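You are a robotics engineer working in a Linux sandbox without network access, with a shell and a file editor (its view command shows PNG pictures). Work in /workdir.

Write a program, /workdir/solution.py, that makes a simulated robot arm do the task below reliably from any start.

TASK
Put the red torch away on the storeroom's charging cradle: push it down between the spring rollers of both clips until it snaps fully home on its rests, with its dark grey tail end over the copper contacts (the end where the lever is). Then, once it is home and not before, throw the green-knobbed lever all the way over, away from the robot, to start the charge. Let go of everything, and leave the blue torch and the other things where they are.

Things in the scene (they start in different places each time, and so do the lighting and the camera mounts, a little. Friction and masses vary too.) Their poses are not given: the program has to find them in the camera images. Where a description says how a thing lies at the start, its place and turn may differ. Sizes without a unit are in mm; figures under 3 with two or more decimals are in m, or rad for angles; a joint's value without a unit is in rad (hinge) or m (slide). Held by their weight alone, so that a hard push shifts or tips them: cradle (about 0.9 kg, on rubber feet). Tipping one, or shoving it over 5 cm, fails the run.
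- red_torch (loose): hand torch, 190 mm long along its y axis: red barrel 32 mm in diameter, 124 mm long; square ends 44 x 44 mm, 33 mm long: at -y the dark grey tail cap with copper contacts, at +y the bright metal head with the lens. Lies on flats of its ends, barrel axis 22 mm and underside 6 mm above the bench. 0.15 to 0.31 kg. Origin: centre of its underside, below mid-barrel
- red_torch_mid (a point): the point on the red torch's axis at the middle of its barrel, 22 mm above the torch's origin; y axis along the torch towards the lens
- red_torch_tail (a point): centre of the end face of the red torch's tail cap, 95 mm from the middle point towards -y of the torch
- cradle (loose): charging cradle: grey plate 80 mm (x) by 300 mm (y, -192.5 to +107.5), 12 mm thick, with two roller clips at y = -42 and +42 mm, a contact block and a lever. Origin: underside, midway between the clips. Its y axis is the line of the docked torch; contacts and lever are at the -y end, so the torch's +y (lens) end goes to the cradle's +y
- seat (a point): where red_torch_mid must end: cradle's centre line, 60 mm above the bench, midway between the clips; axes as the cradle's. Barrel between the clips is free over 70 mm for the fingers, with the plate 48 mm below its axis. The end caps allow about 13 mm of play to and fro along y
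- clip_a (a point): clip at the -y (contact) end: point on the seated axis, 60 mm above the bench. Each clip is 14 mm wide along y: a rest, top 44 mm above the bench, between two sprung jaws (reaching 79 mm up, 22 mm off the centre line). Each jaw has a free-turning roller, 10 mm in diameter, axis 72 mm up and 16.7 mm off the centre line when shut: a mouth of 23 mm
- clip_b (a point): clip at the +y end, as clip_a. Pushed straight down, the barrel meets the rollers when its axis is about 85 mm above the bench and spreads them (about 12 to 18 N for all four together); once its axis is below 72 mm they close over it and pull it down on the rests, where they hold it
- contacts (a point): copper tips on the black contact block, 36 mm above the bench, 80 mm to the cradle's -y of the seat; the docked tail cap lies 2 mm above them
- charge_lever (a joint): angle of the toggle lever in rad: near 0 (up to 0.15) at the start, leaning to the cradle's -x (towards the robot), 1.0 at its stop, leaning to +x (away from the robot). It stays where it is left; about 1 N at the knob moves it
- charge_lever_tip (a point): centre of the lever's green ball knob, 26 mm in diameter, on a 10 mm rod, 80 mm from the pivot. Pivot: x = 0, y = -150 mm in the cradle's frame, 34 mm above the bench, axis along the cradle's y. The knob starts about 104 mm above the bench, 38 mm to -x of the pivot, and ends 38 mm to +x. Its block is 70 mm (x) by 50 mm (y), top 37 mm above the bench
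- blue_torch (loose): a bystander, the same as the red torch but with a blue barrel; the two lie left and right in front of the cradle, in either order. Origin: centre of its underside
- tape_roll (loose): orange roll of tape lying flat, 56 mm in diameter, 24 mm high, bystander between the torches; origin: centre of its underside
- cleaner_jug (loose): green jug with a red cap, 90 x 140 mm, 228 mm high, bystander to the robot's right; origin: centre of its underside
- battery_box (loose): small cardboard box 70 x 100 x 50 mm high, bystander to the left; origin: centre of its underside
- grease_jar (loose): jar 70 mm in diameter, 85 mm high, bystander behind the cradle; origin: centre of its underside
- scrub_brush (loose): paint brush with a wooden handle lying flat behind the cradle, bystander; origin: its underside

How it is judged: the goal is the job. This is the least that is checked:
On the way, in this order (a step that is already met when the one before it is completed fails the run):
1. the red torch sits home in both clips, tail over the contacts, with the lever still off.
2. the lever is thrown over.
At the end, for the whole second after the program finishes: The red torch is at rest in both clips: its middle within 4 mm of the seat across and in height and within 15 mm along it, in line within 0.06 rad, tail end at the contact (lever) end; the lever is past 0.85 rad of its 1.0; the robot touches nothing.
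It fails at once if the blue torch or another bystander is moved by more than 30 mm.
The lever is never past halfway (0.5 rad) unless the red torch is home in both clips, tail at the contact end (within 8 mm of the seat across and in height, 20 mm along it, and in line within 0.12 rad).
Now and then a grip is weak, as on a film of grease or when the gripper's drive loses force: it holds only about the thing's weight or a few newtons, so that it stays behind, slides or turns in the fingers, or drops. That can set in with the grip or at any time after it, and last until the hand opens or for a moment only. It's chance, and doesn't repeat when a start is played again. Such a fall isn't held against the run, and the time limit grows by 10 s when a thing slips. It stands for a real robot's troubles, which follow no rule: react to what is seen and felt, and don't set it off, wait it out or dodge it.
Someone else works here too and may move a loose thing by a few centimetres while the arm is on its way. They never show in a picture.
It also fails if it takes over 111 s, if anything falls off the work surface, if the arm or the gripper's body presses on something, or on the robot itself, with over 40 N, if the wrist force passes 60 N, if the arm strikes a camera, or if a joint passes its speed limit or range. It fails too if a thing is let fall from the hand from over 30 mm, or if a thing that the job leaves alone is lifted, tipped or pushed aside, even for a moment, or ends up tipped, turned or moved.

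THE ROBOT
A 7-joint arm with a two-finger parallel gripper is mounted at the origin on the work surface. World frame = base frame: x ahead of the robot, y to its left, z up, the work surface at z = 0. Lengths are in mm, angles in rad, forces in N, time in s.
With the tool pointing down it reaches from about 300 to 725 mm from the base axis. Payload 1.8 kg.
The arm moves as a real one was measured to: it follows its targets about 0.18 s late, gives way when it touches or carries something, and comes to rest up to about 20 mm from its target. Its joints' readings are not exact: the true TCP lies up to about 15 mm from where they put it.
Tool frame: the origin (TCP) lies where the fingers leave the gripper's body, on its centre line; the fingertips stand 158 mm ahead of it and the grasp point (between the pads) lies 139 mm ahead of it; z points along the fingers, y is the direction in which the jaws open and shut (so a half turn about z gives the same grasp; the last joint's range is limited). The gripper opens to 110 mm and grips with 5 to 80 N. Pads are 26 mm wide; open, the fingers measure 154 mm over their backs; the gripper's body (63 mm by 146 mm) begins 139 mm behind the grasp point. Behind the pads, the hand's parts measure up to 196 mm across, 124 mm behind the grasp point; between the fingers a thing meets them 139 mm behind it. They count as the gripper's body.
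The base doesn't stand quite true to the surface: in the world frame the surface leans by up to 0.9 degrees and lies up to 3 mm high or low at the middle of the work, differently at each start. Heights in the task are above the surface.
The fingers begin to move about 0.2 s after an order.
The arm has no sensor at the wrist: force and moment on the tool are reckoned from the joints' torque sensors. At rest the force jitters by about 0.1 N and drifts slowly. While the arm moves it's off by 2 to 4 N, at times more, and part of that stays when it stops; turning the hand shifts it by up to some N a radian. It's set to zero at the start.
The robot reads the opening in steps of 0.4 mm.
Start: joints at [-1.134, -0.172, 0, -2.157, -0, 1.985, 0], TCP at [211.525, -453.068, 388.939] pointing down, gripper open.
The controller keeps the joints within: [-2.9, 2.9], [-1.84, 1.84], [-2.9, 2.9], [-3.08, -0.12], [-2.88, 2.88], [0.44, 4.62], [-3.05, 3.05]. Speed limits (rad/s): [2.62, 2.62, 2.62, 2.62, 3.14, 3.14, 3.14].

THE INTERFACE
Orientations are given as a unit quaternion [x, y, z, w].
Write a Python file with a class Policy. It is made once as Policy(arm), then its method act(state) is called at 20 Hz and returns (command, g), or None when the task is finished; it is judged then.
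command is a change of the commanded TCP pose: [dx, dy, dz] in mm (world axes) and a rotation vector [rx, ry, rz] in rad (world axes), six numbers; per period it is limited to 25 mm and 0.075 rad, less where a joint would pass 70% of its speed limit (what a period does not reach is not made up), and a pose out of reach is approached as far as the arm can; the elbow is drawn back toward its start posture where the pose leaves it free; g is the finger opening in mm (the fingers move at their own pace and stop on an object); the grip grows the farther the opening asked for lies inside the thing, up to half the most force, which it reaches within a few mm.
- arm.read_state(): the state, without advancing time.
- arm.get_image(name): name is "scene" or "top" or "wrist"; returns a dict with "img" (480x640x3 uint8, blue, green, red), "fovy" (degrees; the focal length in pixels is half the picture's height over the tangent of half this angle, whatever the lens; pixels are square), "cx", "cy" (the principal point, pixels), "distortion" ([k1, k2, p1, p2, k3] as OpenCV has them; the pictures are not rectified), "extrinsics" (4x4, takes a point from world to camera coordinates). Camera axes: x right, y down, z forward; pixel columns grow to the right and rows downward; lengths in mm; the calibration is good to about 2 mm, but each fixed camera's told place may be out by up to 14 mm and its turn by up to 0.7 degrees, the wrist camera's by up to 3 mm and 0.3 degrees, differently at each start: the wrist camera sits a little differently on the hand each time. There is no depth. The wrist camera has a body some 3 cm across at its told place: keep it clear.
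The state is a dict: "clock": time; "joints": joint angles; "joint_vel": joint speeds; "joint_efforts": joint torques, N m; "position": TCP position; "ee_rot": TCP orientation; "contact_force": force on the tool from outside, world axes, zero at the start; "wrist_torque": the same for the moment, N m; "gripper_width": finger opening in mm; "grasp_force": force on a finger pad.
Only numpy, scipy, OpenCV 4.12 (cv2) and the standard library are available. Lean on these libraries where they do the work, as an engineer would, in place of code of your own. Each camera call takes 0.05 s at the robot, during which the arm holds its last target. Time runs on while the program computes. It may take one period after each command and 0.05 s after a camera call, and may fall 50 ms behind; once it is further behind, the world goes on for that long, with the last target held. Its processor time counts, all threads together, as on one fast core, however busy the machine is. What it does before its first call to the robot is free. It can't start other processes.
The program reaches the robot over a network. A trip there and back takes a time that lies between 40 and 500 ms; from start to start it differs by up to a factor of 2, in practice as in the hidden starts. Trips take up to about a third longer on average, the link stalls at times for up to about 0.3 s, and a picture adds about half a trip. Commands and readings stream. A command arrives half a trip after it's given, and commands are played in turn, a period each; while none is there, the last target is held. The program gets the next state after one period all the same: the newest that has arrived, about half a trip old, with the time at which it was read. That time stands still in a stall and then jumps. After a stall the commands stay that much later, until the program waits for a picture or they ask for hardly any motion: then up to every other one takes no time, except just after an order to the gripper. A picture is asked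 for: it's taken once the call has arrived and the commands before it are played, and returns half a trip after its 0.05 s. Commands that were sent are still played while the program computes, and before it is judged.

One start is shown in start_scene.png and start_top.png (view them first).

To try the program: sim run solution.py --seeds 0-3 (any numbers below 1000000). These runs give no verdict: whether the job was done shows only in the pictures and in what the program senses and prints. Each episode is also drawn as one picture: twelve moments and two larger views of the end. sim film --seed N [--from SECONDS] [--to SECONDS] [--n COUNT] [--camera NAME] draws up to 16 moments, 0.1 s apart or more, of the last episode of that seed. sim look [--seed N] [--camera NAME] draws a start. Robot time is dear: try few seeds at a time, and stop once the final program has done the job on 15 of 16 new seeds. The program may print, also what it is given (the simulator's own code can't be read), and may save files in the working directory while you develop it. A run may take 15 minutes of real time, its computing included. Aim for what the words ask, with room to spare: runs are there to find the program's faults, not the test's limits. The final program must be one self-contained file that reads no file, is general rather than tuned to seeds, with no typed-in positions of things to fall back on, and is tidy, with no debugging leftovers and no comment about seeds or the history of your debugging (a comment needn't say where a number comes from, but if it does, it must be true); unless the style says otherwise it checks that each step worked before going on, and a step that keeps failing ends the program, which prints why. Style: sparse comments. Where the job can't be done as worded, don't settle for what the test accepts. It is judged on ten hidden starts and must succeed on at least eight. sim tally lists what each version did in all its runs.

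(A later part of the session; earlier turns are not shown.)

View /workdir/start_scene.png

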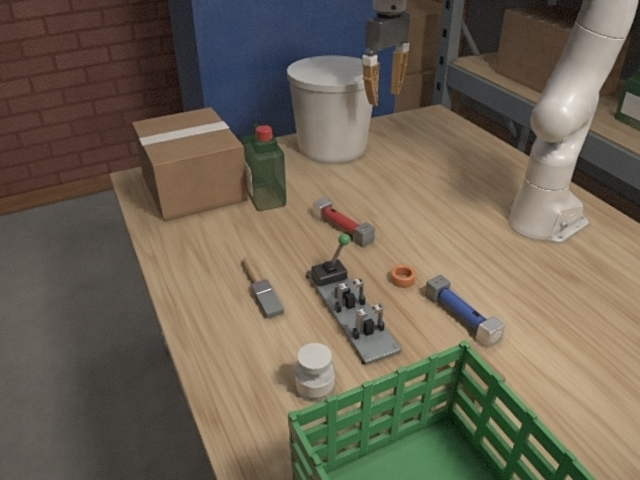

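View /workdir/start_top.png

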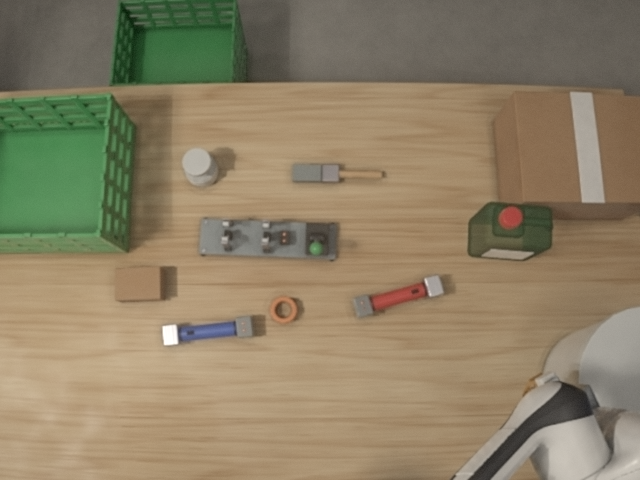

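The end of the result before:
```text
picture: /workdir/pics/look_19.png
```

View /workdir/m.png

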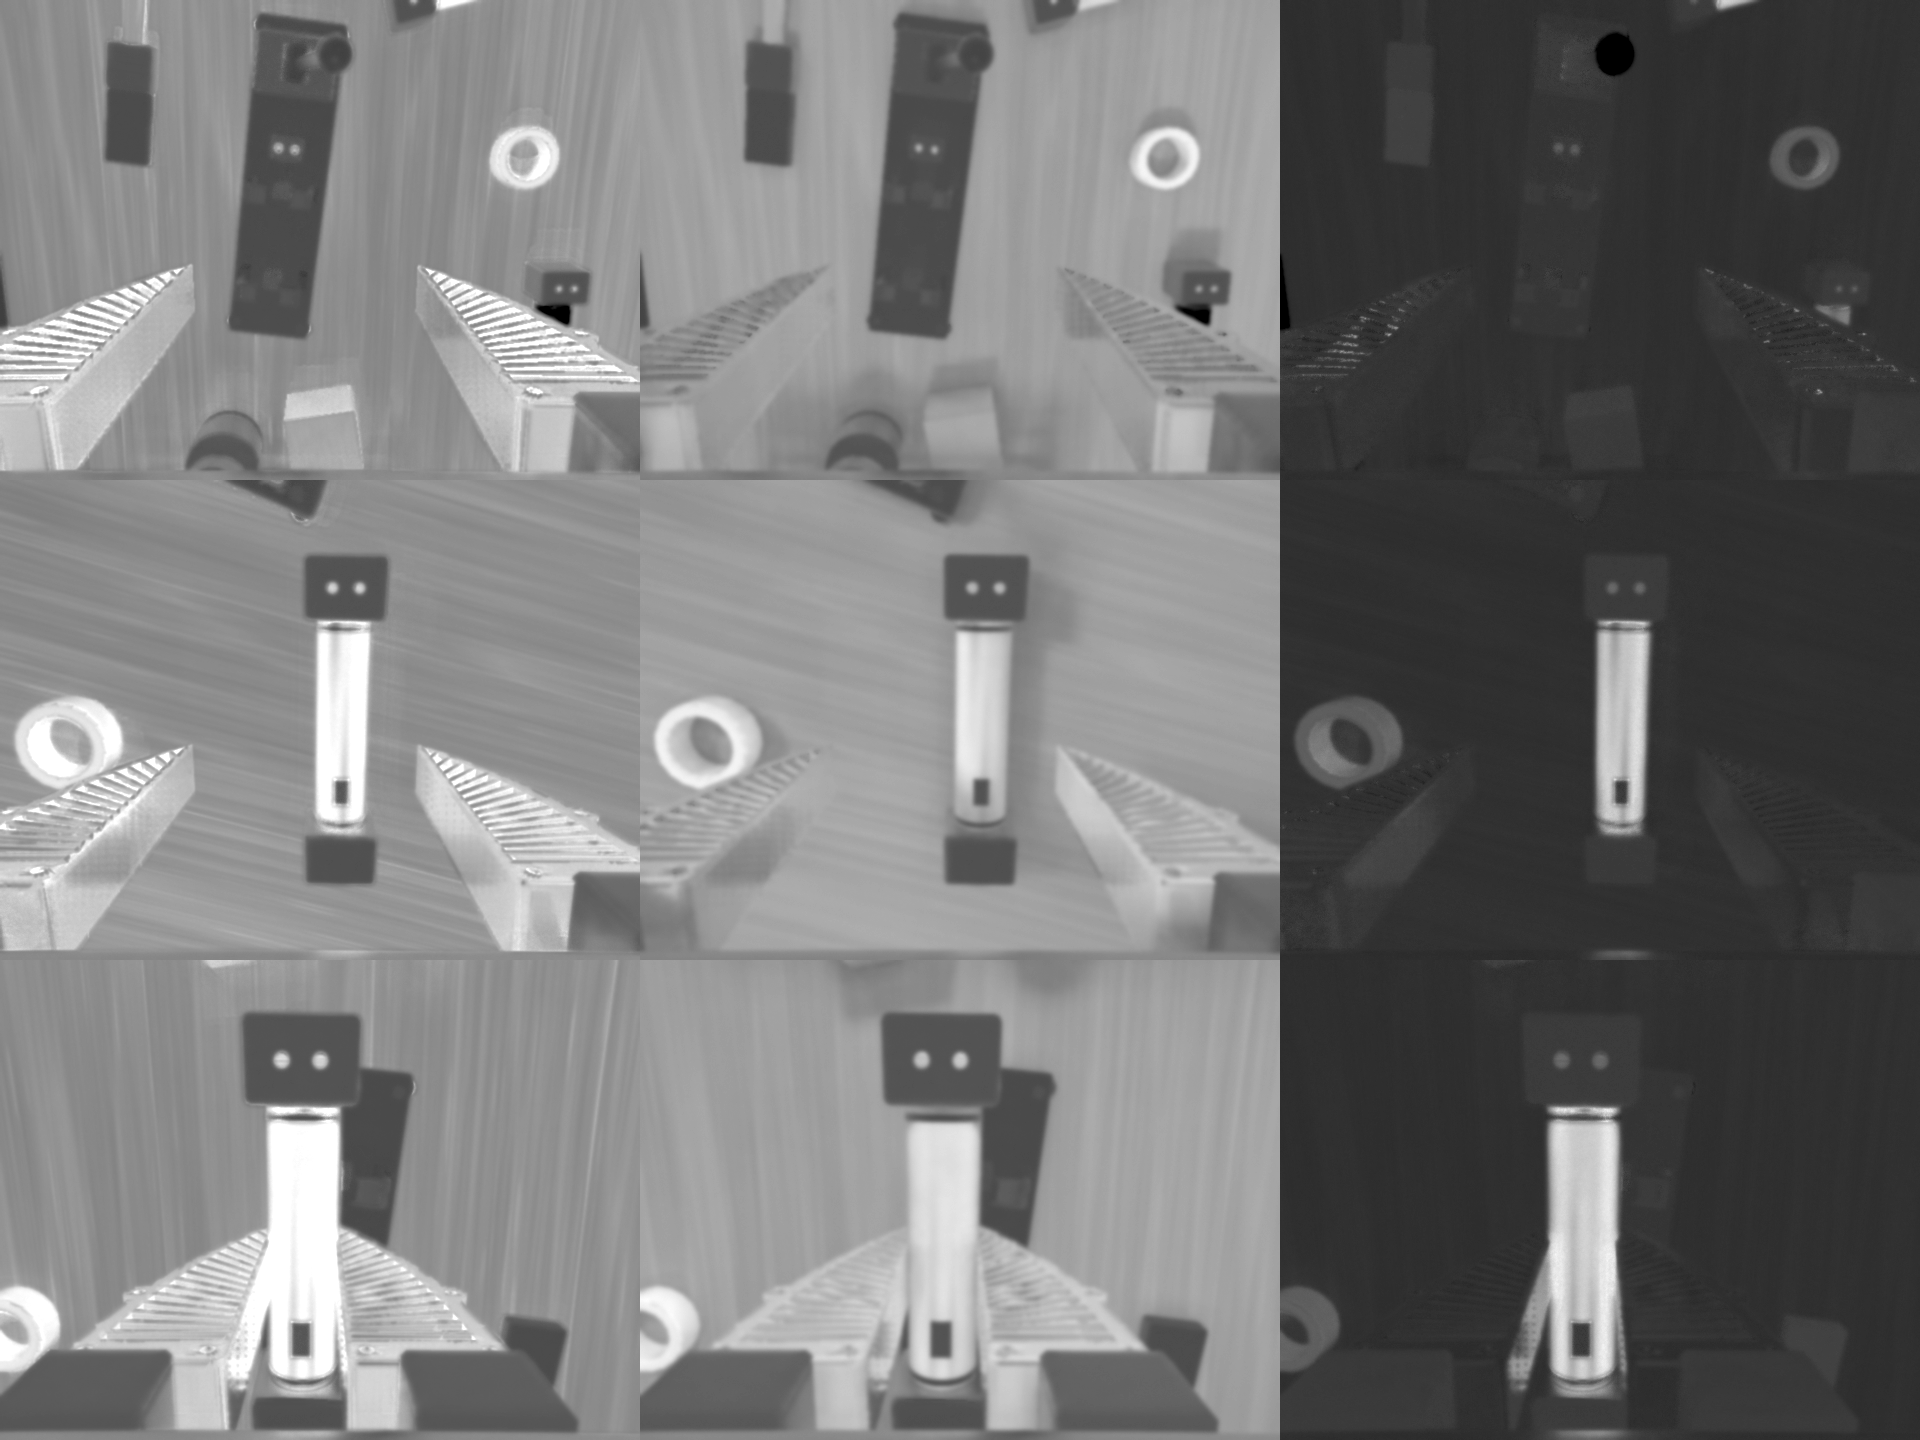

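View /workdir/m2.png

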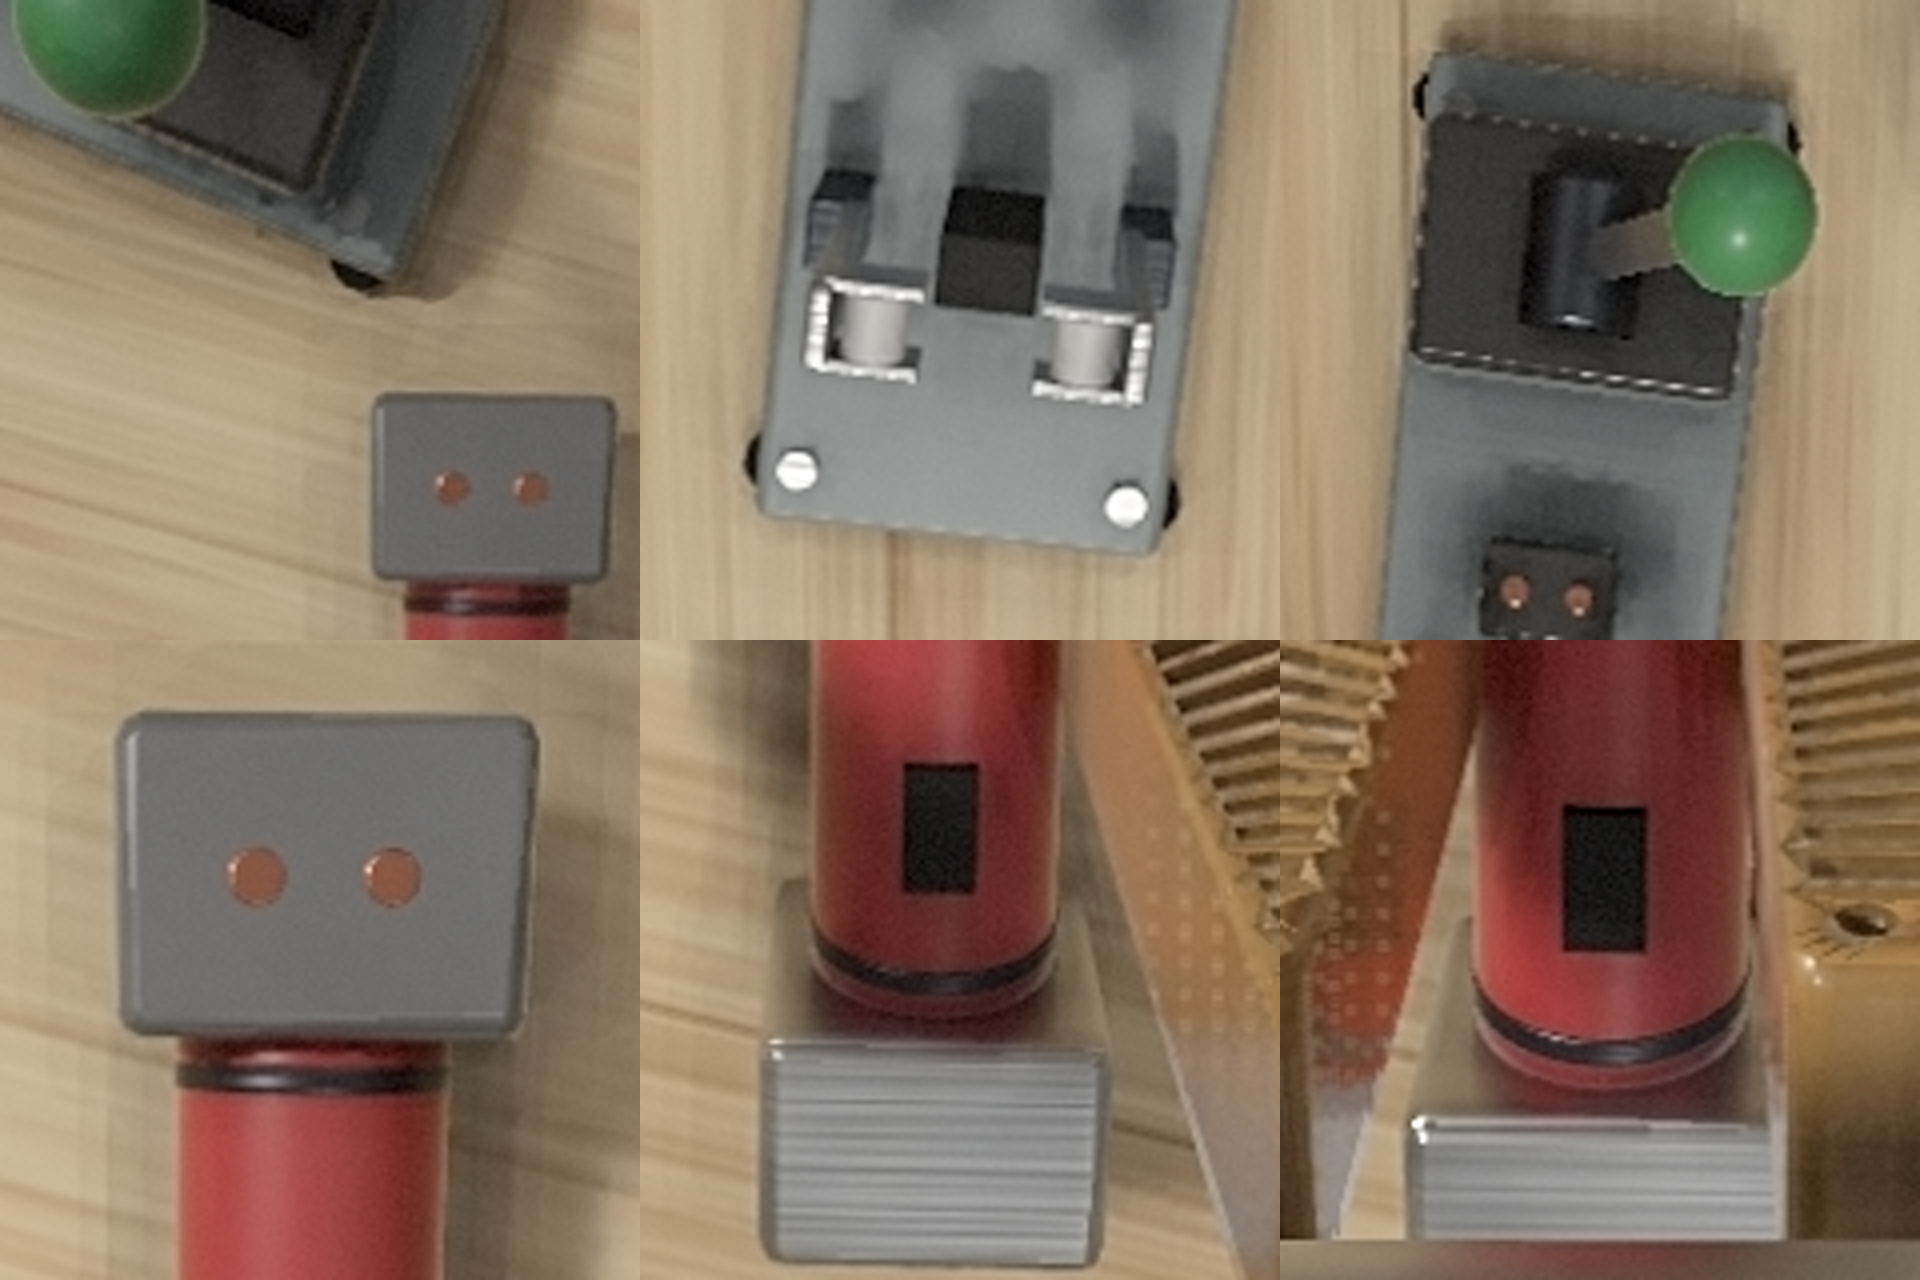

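```bash
cd /workdir; python3 -c "
import cv2,numpy as np
I=[cv2.imread(f'pics/look_{i}.png')[80:420,80:560] for i in range(8,20)]
cv2.imwrite('m.png',np.vstack([np.hstack(I[i:i+4]) for i in (0,4,8)]))"
```

View /workdir/m.png

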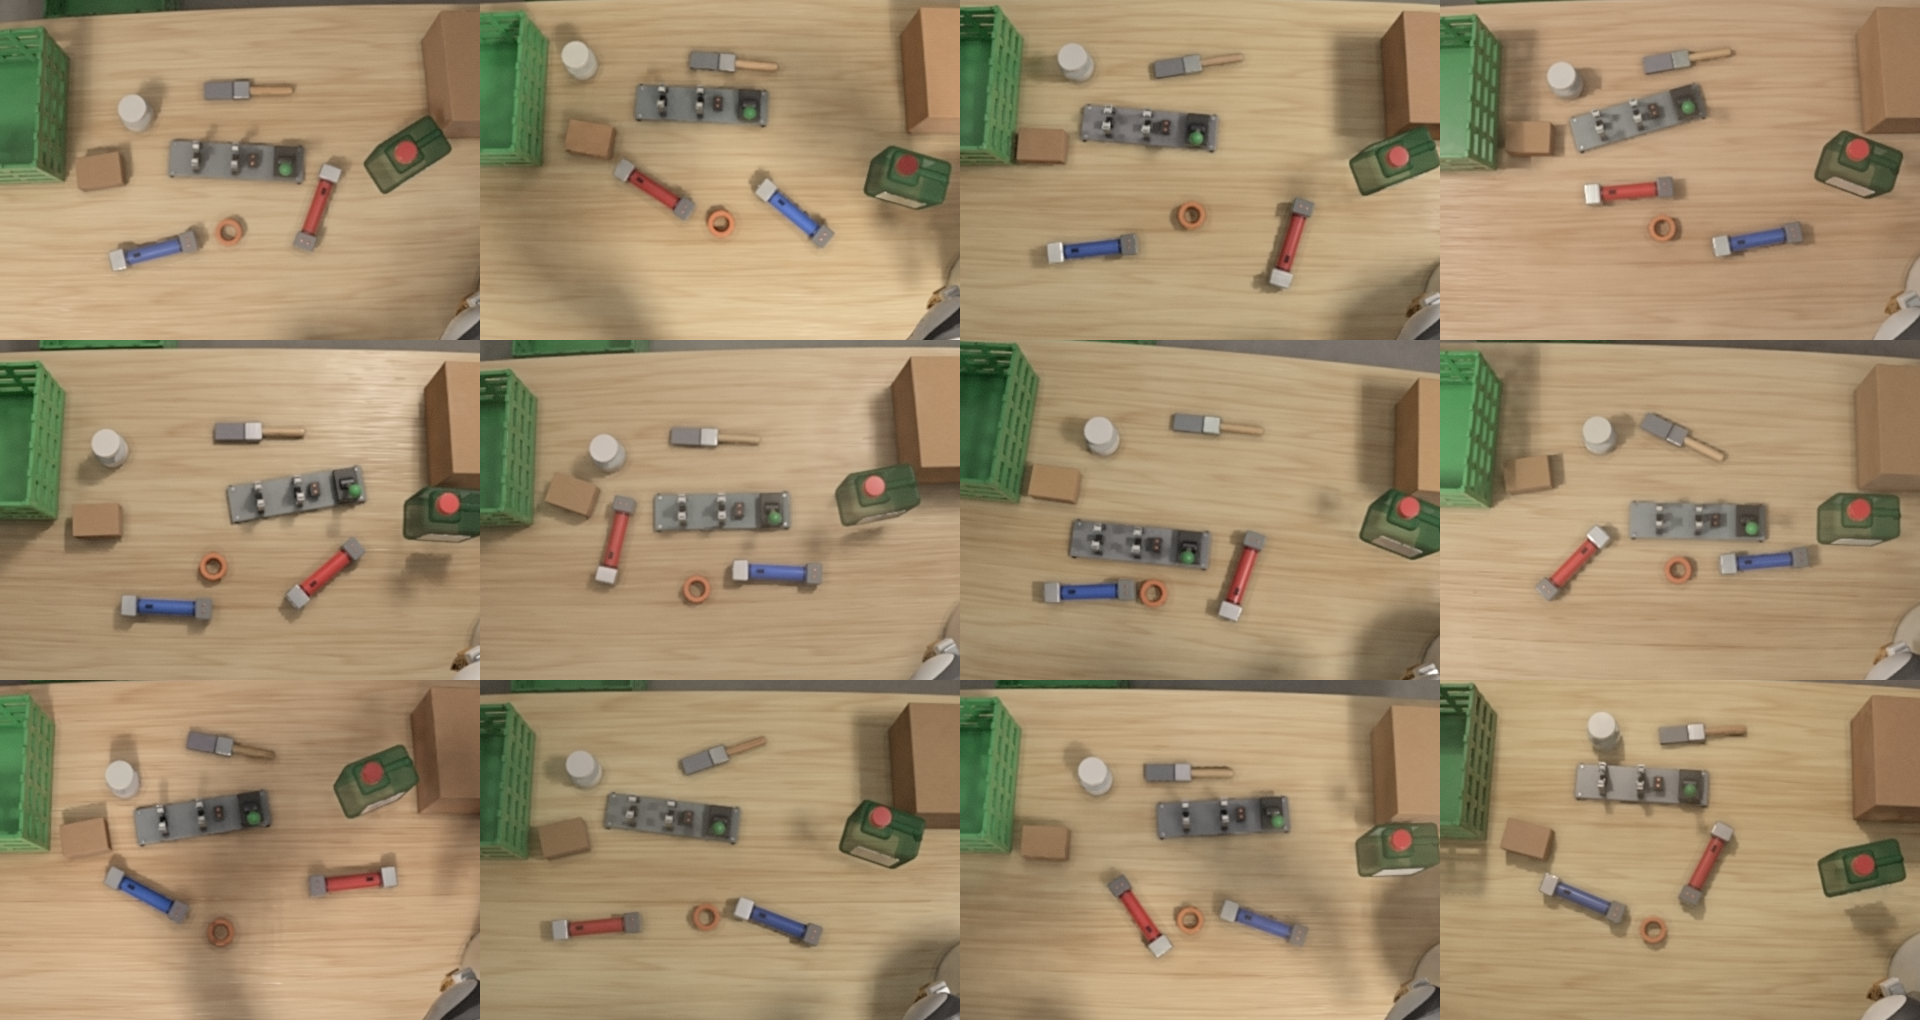

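```bash
cd /workdir; cat > solution.py <<'E'
"""Dock the red torch in the charging cradle, then throw the charge lever.

Poses are vectors [x, y, z, heading, pitch, roll] in mm and rad. A body's own frame has x along
its length: towards the lens for the torch, away from the lever for the cradle.
"""
from collections import namedtuple
from itertools import product

import cv2
import numpy as np
from scipy.optimize import least_squares
from scipy.spatial.transform import Rotation

DT = 0.05
GRASP_DEPTH = 139.0
TIP_LENGTH = 19.0

BARREL_RADIUS, CAP_HALF, CAP_INNER, CAP_OUTER = 16.0, 22.0, 62.0, 95.0
PLATE_BACK, PLATE_FRONT, PLATE_HALF, PLATE_TOP = -192.5, 107.5, 40.0, 12.0
SEAT_HEIGHT, PERCH_HEIGHT = 60.0, 85.0
LEVER_PIVOT = np.array([-150.0, 0.0, 34.0])
LEVER_LENGTH, KNOB_RADIUS = 80.0, 13.0

SURVEY_HEIGHT = 240.0
CARRY_HEIGHT = 165.0
HOVER_HEIGHT = 108.0
OPEN_WIDE, OPEN_GRASP, SHUT_GRASP = 110.0, 58.0, 10.0

Fit = namedtuple("Fit", "pose support")


class Retry(Exception):
    """A step did not work, but may when tried again."""


def wrap(angle, period=2 * np.pi):
    return (angle + period / 2) % period - period / 2


def rotation(pose):
    return Rotation.from_euler("ZYX", pose[3:])


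def to_world(pose, points):
    return rotation(pose).apply(points) + pose[:3]


def to_local(pose, points):
    return rotation(pose).inv().apply(points - pose[:3])


def level_pose(point, heading):
    return np.array([*point, heading, 0.0, 0.0])


def raised(pose, height):
    return pose + [0, 0, height, 0, 0, 0]


def knob_centre(angle):
    return LEVER_PIVOT + LEVER_LENGTH * np.array([0.0, -np.sin(angle - 0.5), np.cos(angle - 0.5)])


class View:
    """A rectified picture as colour ratios, which shadows hardly change."""

    def __init__(self, shot):
        focal = shot["img"].shape[0] / 2 / np.tan(np.radians(shot["fovy"]) / 2)
        self.K = np.array([[focal, 0, shot["cx"]], [0, focal, shot["cy"]], [0, 0, 1]])
        self.P = self.K @ shot["extrinsics"][:3]
        self.eye = np.linalg.inv(shot["extrinsics"])[:3, 3]
        img = cv2.undistort(shot["img"], self.K, np.asarray(shot["distortion"]))
        b, g, r = cv2.split(cv2.GaussianBlur(img.astype(np.float32), (0, 0), 0.8))
        self.light = b + g + r + 30
        self.grey = (b - r) / self.light
        self.red = (r - 2 * g + b) / self.light
        self.free = np.zeros(b.shape, np.uint8)
        self.free[4:-16, 6:-6] = 1

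    def project(self, points):
        q = points @ self.P[:, :3].T + self.P[:, 3]
        return q[..., :2] / q[..., 2:]

    def on_plane(self, pixels, z):
        rays = np.c_[pixels, np.ones(len(pixels))] @ np.linalg.inv(self.P[:, :3]).T
        return self.eye + rays * (z - self.eye[2]) / rays[:, 2:]

    @staticmethod
    def sample(channel, pixels):
        return cv2.remap(channel, np.float32(pixels), None, cv2.INTER_LINEAR)

    def hide(self, corners):
        cv2.fillConvexPoly(self.free, cv2.convexHull(np.int32(self.project(corners))), 0)


def blobs(mask, min_area):
    count, labels, stats, _ = cv2.connectedComponentsWithStats(mask.astype(np.uint8))
    return [cv2.findNonZero(np.uint8(labels == i))[:, 0].astype(float)
            for i in range(1, count) if stats[i, cv2.CC_STAT_AREA] >= min_area]


def fit_edges(view, outline, channels, guess, slack, radii):
    """Fit the leading pose entries so that the outline lies on colour edges.

    outline(pose) gives edge points and a neighbour of each along the edge, anticlockwise from
    above; channels pairs each colour map that falls across an edge with the points it applies to.
    """
    n = len(slack)
    pose = guess.copy()
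    for radius in radii:
        here, ahead = (view.project(p) for p in outline(pose))
        normal = (ahead - here) @ np.array([[0, 1], [-1, 0]])
        normal /= np.linalg.norm(normal, axis=1, keepdims=True)
        steps = np.arange(-radius - 1.5, radius + 1.6, 0.25)
        scan = here[:, None] + steps[:, None] * normal[:, None]
        profile = np.vstack([view.sample(channel, scan[rows]) for channel, rows in channels])
        fall = profile[:, :-12] - profile[:, 12:]
        edge = here + steps[6:-6][fall.argmax(1), None] * normal
        seen = (fall.max(1) > 0.035) & (view.sample(view.free, edge[None])[0] > 0)

        def misfit(x):
            points = view.project(outline(np.r_[x, guess[n:]])[0])
            return np.r_[((points - edge) * normal).sum(1)[seen], (x - guess[:n]) / slack]

        result = least_squares(misfit, pose[:n], loss="cauchy", f_scale=max(radius / 4, 0.7),
                               x_scale=slack, max_nfev=12)
        pose[:n] = result.x
    support = np.zeros(len(here), bool)
    support[seen] = np.abs(result.fun[:-n]) < 1.5
    return Fit(pose, support)


def rectangle(x0, x1, half, z, along, across, margin):
    xs, ys = np.linspace(x0 + margin, x1 - margin, along), np.linspace(margin - half, half - margin, across)
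    rows = np.array([(x, -half, z, 1, 0, 0) for x in xs] + [(x, half, z, -1, 0, 0) for x in xs]
                    + [(x1, y, z, 0, 1, 0) for y in ys] + [(x0, y, z, 0, -1, 0) for y in ys], float)
    return np.array([rows[:, :3], rows[:, :3] + rows[:, 3:]])


CAP_EDGES = np.hstack([rectangle(x, x + CAP_OUTER - CAP_INNER, CAP_HALF, CAP_HALF - 0.7, 6, 12, 5)
                       for x in (-CAP_OUTER, CAP_INNER)])
BARREL_EDGES = rectangle(-CAP_INNER, CAP_INNER, BARREL_RADIUS, 0, 18, 0, 12)
PLATE_EDGES = rectangle(PLATE_BACK, PLATE_FRONT, PLATE_HALF, PLATE_TOP - 0.7, 70, 16, 8)


def spot_barrel(view, z):
    """Rough pose of the red barrel, taken to lie at height z."""
    mask = cv2.morphologyEx(np.uint8((view.red > 0.17) & (view.grey < -0.12)), cv2.MORPH_CLOSE, np.ones((3, 3)))
    for pixels in sorted(blobs(mask, 150), key=len, reverse=True):
        points = view.on_plane(pixels, z + 8)[:, :2]
        centre, size, angle = cv2.minAreaRect(np.float32(points))
        if 75 < max(size) < 190 and 15 < min(size) < 60 and max(size) > 2 * min(size):
            return level_pose([*centre, z], np.radians(angle + 90 * (size[1] > size[0])))
    return None


def lens_ahead(view, pose):
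    """Positive if the lens is at +x: that end has the switch, a brighter cap and no contacts."""
    def patch(channel, xs, ys, z):
        return view.sample(channel, view.project(to_world(pose, list(product(xs, ys, [z]))))[None])

    def lens_likeness(end):
        cap = end * np.arange(73, 86), np.arange(-12, 13), CAP_HALF
        grey = patch(view.grey, *cap)
        red = patch(view.red, end * np.arange(26, 50), np.arange(-6, 7), BARREL_RADIUS)
        contacts = np.median(grey) - np.percentile(grey, 6)
        switch = np.percentile(red, 90) - np.percentile(red, 10)
        return switch / 0.3 - contacts / 0.15 + np.log(np.median(patch(view.light, *cap)))

    return lens_likeness(1) - lens_likeness(-1)


def find_torch(view, heights):
    """Pose of the red torch's middle, from the best fit among the guessed heights."""
    def outline(pose):
        eye = to_local(pose, view.eye)
        rise = np.arcsin(BARREL_RADIUS / np.hypot(eye[1], eye[2]))
        turn = np.arctan2(eye[2], eye[1]) - np.sign(BARREL_EDGES[..., 1]) * (np.pi / 2 - rise)
        barrel = np.dstack([BARREL_EDGES[..., 0], BARREL_RADIUS * np.cos(turn), BARREL_RADIUS * np.sin(turn)])
        return to_world(pose, np.hstack([barrel, CAP_EDGES]).reshape(-1, 3)).reshape(2, -1, 3)

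    n = BARREL_EDGES.shape[1]
    channels = [(view.red, slice(n)), (view.grey, slice(n, None))]
    guesses = [spot_barrel(view, z) for z in heights]
    fits = [fit_edges(view, outline, channels, guess, np.array([20, 20, 20, 0.3, 0.1]), (14, 7, 4, 3))
            for guess in guesses if guess is not None]
    best = max(fits, key=lambda fit: fit.support.sum(), default=None)
    if best is None or best.support[:n].sum() < 10 or best.support.sum() < 32:
        return None
    pose = best.pose
    if lens_ahead(view, pose) < 0:
        pose[3:5] = pose[3] + np.pi, -pose[4]
    pose[3] = wrap(pose[3])
    return pose


def spot_cradle(view, centre, reach, headings, bench=0.0):
    """Rough cradle pose: the best match of a grey rectangle on wood, within reach of centre."""
    cell, border = 4.0, 5
    size = int((PLATE_FRONT - PLATE_BACK) / cell), int(2 * PLATE_HALF / cell)
    inner = np.pad(np.ones(size, np.float32), border)
    template = inner / inner.sum() - (1 - inner) / (1 - inner).sum()
    xs = np.arange(PLATE_BACK - border * cell - reach, PLATE_FRONT + border * cell + reach, cell) + cell / 2
    ys = np.arange(-PLATE_HALF - border * cell - reach, PLATE_HALF + border * cell + reach, cell) + cell / 2
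    grid = np.dstack([*np.meshgrid(xs, ys, indexing="ij"), np.full((len(xs), len(ys)), PLATE_TOP)])
    wood = np.median(view.grey[view.free > 0])
    greyness = np.float32(np.clip(1 - 2 * view.grey / wood, -1, 1) * view.free)
    matches = []
    for heading in headings:
        frame = level_pose([*centre[:2], bench], heading)
        pixels = view.project(to_world(frame, grid.reshape(-1, 3))).reshape(len(xs), len(ys), 2)
        _, score, _, (j, i) = cv2.minMaxLoc(cv2.matchTemplate(view.sample(greyness, pixels), template, cv2.TM_CCORR))
        matches.append((score, level_pose(to_world(frame, [i * cell - reach, j * cell - reach, 0]), heading)))
    score, pose = max(matches, key=lambda match: match[0])
    return pose if score > 0.5 else None


def fit_cradle(view, guess, slack, radii):
    def outline(pose):
        return to_world(pose, PLATE_EDGES.reshape(-1, 3)).reshape(2, -1, 3)

    return fit_edges(view, outline, [(view.grey, slice(None))], guess, np.array(slack), radii)


def find_cradle(view, rough):
    guess = spot_cradle(view, rough, 80, rough[3] + np.radians(np.arange(-24, 25, 3)), rough[2])
    if guess is None:
        return None
    fit = fit_cradle(view, guess, [20, 20, 10, 0.2], (12, 6, 3))
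    sides, ends = fit.support[:140].reshape(2, -1).sum(1), fit.support[140:].sum()
    return fit.pose if sides.min() >= 12 and ends >= 6 else None


def lever_angle(view, cradle, tolerance):
    """Lever angle from the green knob nearest its arc, or None if there is none within tolerance."""
    angles = np.arange(-0.2, 1.2, 0.005)
    arc = to_world(cradle, [knob_centre(a) for a in angles])
    scale = view.K[0, 0] / np.linalg.norm(arc[len(arc) // 2] - view.eye)
    best = tolerance, None
    for pixels in blobs(view.red < -0.1, 30):
        centre, radius = cv2.minEnclosingCircle(np.float32(pixels))
        gaps = np.linalg.norm(view.project(arc) - centre, axis=1) / scale
        if 0.6 < radius / scale / KNOB_RADIUS < 1.5 and gaps.min() < best[0]:
            best = gaps.min(), angles[gaps.argmin()]
    return best[1]
E
cat > viz.py <<'E'
import numpy as np,cv2,pickle,time,solution as S
np.set_printoptions(precision=3,suppress=True,linewidth=160)
last=[]
_f=S.fit_edges
def fe(view,outline,*a):
    r=_f(view,outline,*a);last.append((view.project(outline(r.pose)[0]),r.support));return r
S.fit_edges=fe
def draw(d,v):
    im=cv2.undistort(d['img'],v.K,d['distortion']);im[v.free==0]//=2
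    for p,s in last:
        for q,k in zip(p,s): cv2.circle(im,tuple(np.int32(np.clip(q,-999,999)*8)),10,(0,255,0) if k else (255,0,255),-1,cv2.LINE_AA,3)
    last.clear();return im
def sheet(I,n=3,f='m.png'):
    I=I+[I[0]*0]*(-len(I)%n);cv2.imwrite(f,np.vstack([np.hstack(I[i:i+n]) for i in range(0,len(I),n)]))
E
cat > t1.py <<'E'
from viz import *
log,ims=pickle.load(open('d/p1.pkl','rb'))
v=S.View(ims[0]);t=time.process_time()
c=S.spot_cradle(v,[600,0],300,np.radians(np.arange(50,131,4)));print(c,S.spot_barrel(v,22),S.lever_angle(v,c,25),time.process_time()-t)
v=S.View(ims[1]);print(S.spot_barrel(v,22))
I=[]
for i in (2,3,4):
    v=S.View(ims[i]);t=time.process_time();p=S.find_cradle(v,c);print(i,p,last[-1][1].sum(),p is not None and S.lever_angle(v,p,10),time.process_time()-t);I.append(draw(ims[i],v))
for i,z in ((5,22),(6,22),(10,22),(13,22),(14,142),(16,116)):
    v=S.View(ims[i]);t=time.process_time();p=S.find_torch(v,[z]);st=ims[i]['st'];Rr=S.Rotation.from_quat(st['ee_rot'])
    print(i,p,last[-1][1].sum(),S.lens_ahead(v,p),Rr.inv().apply(p[:3]-st['position']),time.process_time()-t);I.append(draw(ims[i],v))
sheet(I)
for i in list(range(1,7))+list(range(8,20)):
    d=dict(ims[0]);d['img']=cv2.imread(f'pics/look_{i}.png');v=S.View(d)
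    c=S.spot_cradle(v,[600,0],300,np.radians(np.arange(50,131,4)));print(i,c,S.spot_barrel(v,22),S.lever_angle(v,c,25))
E
python3 t1.py
```

View /workdir/m.png

```text
[709.54   89.627   0.      1.431   0.      0.   ] [ 523.308 -137.318   22.       0.247    0.       0.   ] 0.1550000000000003 0.307085861
[ 507.379 -108.025   22.       0.248    0.       0.   ]
2 [707.097  72.235   1.351   1.447   0.      0.   ] 155 0.08000000000000024 0.06137214599999985
3 [706.466  76.841  -0.901   1.451   0.      0.   ] 137 None 0.05100622399999999
4 [707.282  70.057  -0.963   1.451   0.      0.   ] 148 None 0.06129454600000006
5 [ 528.465 -163.588   12.038   -2.901   -0.085    0.   ] 86 1.9325118 [  2.426  22.793 315.502] 0.05602658000000016
6 [ 529.428 -160.352   16.259   -2.895   -0.034    0.   ] 75 2.077178 [  7.055  20.139 217.73 ] 0.06060341700000027
10 [ 529.972 -159.949   17.691   -2.882   -0.021    0.   ] 73 2.237258 [  7.692  20.93  168.645] 0.05899090799999973
13 [ 525.915 -142.835   19.5     -2.91    -0.027    0.   ] 60 0.8327675 [  4.612  -0.83  140.217] 0.05782200699999995
14 [ 528.684 -140.64   138.901   -2.901   -0.049    0.   ] 60 0.98171186 [  3.81   -0.703 142.276] 0.06347848000000011
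16 [696.072  93.937 115.74   -1.591  -0.015   0.   ] 56 1.0542064 [  4.948   0.977 139.703] 0.06421381999999998
1 [665.475 230.653   0.      1.78    0.      0.   ] [ 509.557 -148.554   22.       0.075    0.       0.   ] 0.1400000000000003
2 [709.54   89.627   0.      1.431   0.      0.   ] [ 523.308 -137.318   22.       0.247    0.       0.   ] 0.1550000000000003
3 [713.429 188.547   0.      1.501   0.      0.   ] [561.202 -77.457  22.      0.164   0.      0.   ] 0.10000000000000026
4 [566.989 158.689   0.      1.501   0.      0.   ] [ 532.32  -126.315   22.       0.28     0.       0.   ] 0.10000000000000026
5 [696.629 203.428   0.      1.71    0.      0.   ] [517.323 159.532  22.      2.842   0.      0.   ] -0.004999999999999838
6 [647.982 204.67    0.      1.71    0.      0.   ] [496.771 -94.264  22.      1.348   0.      0.   ] 0.1450000000000003
8 [598.521  36.191   0.      1.501   0.      0.   ] [ 494.877 -180.422   22.       2.784    0.       0.   ] 0.1600000000000003
9 [729.278  71.155   0.      1.501   0.      0.   ] [533.535 127.026  22.      1.007   0.      0.   ] 0.010000000000000175
10 [678.158 142.896   0.      1.501   0.      0.   ] [ 419.478 -207.659   22.       2.826    0.       0.   ] 1.6653345369377348e-16
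11 [686.148 120.41    0.      1.85    0.      0.   ] [528.211  93.761  22.      1.662   0.      0.   ] 0.0350000000000002
12 [605.438 -96.179   0.      1.71    0.      0.   ] [ 439.477 -197.509   22.       2.267    0.       0.   ] 0.1400000000000003
13 [576.     24.      0.      1.571   0.      0.   ] [510.383 208.172  22.      2.929   0.      0.   ] 0.09500000000000025
14 [506.856 158.884   0.      1.501   0.      0.   ] [ 434.634 -103.921   22.       2.795    0.       0.   ] 0.11500000000000027
15 [552.     -8.      0.      1.571   0.      0.   ] [459.162 212.684  22.      2.369   0.      0.   ] 0.13000000000000028
16 [644.942 111.338   0.      1.71    0.      0.   ] [ 504.795 -256.983   22.       1.679    0.       0.   ] 0.005000000000000171
17 [659.095 133.071   0.      1.431   0.      0.   ] [409.367 249.037  22.      1.679   0.      0.   ] 0.10500000000000026
18 [649.836 -24.583   0.      1.641   0.      0.   ] [434.013 112.417  22.      0.607   0.      0.   ] -0.01999999999999985
19 [732.348 115.048   0.      1.501   0.      0.   ] [546.79  -72.984  22.      2.661   0.      0.   ] 0.045000000000000207
```

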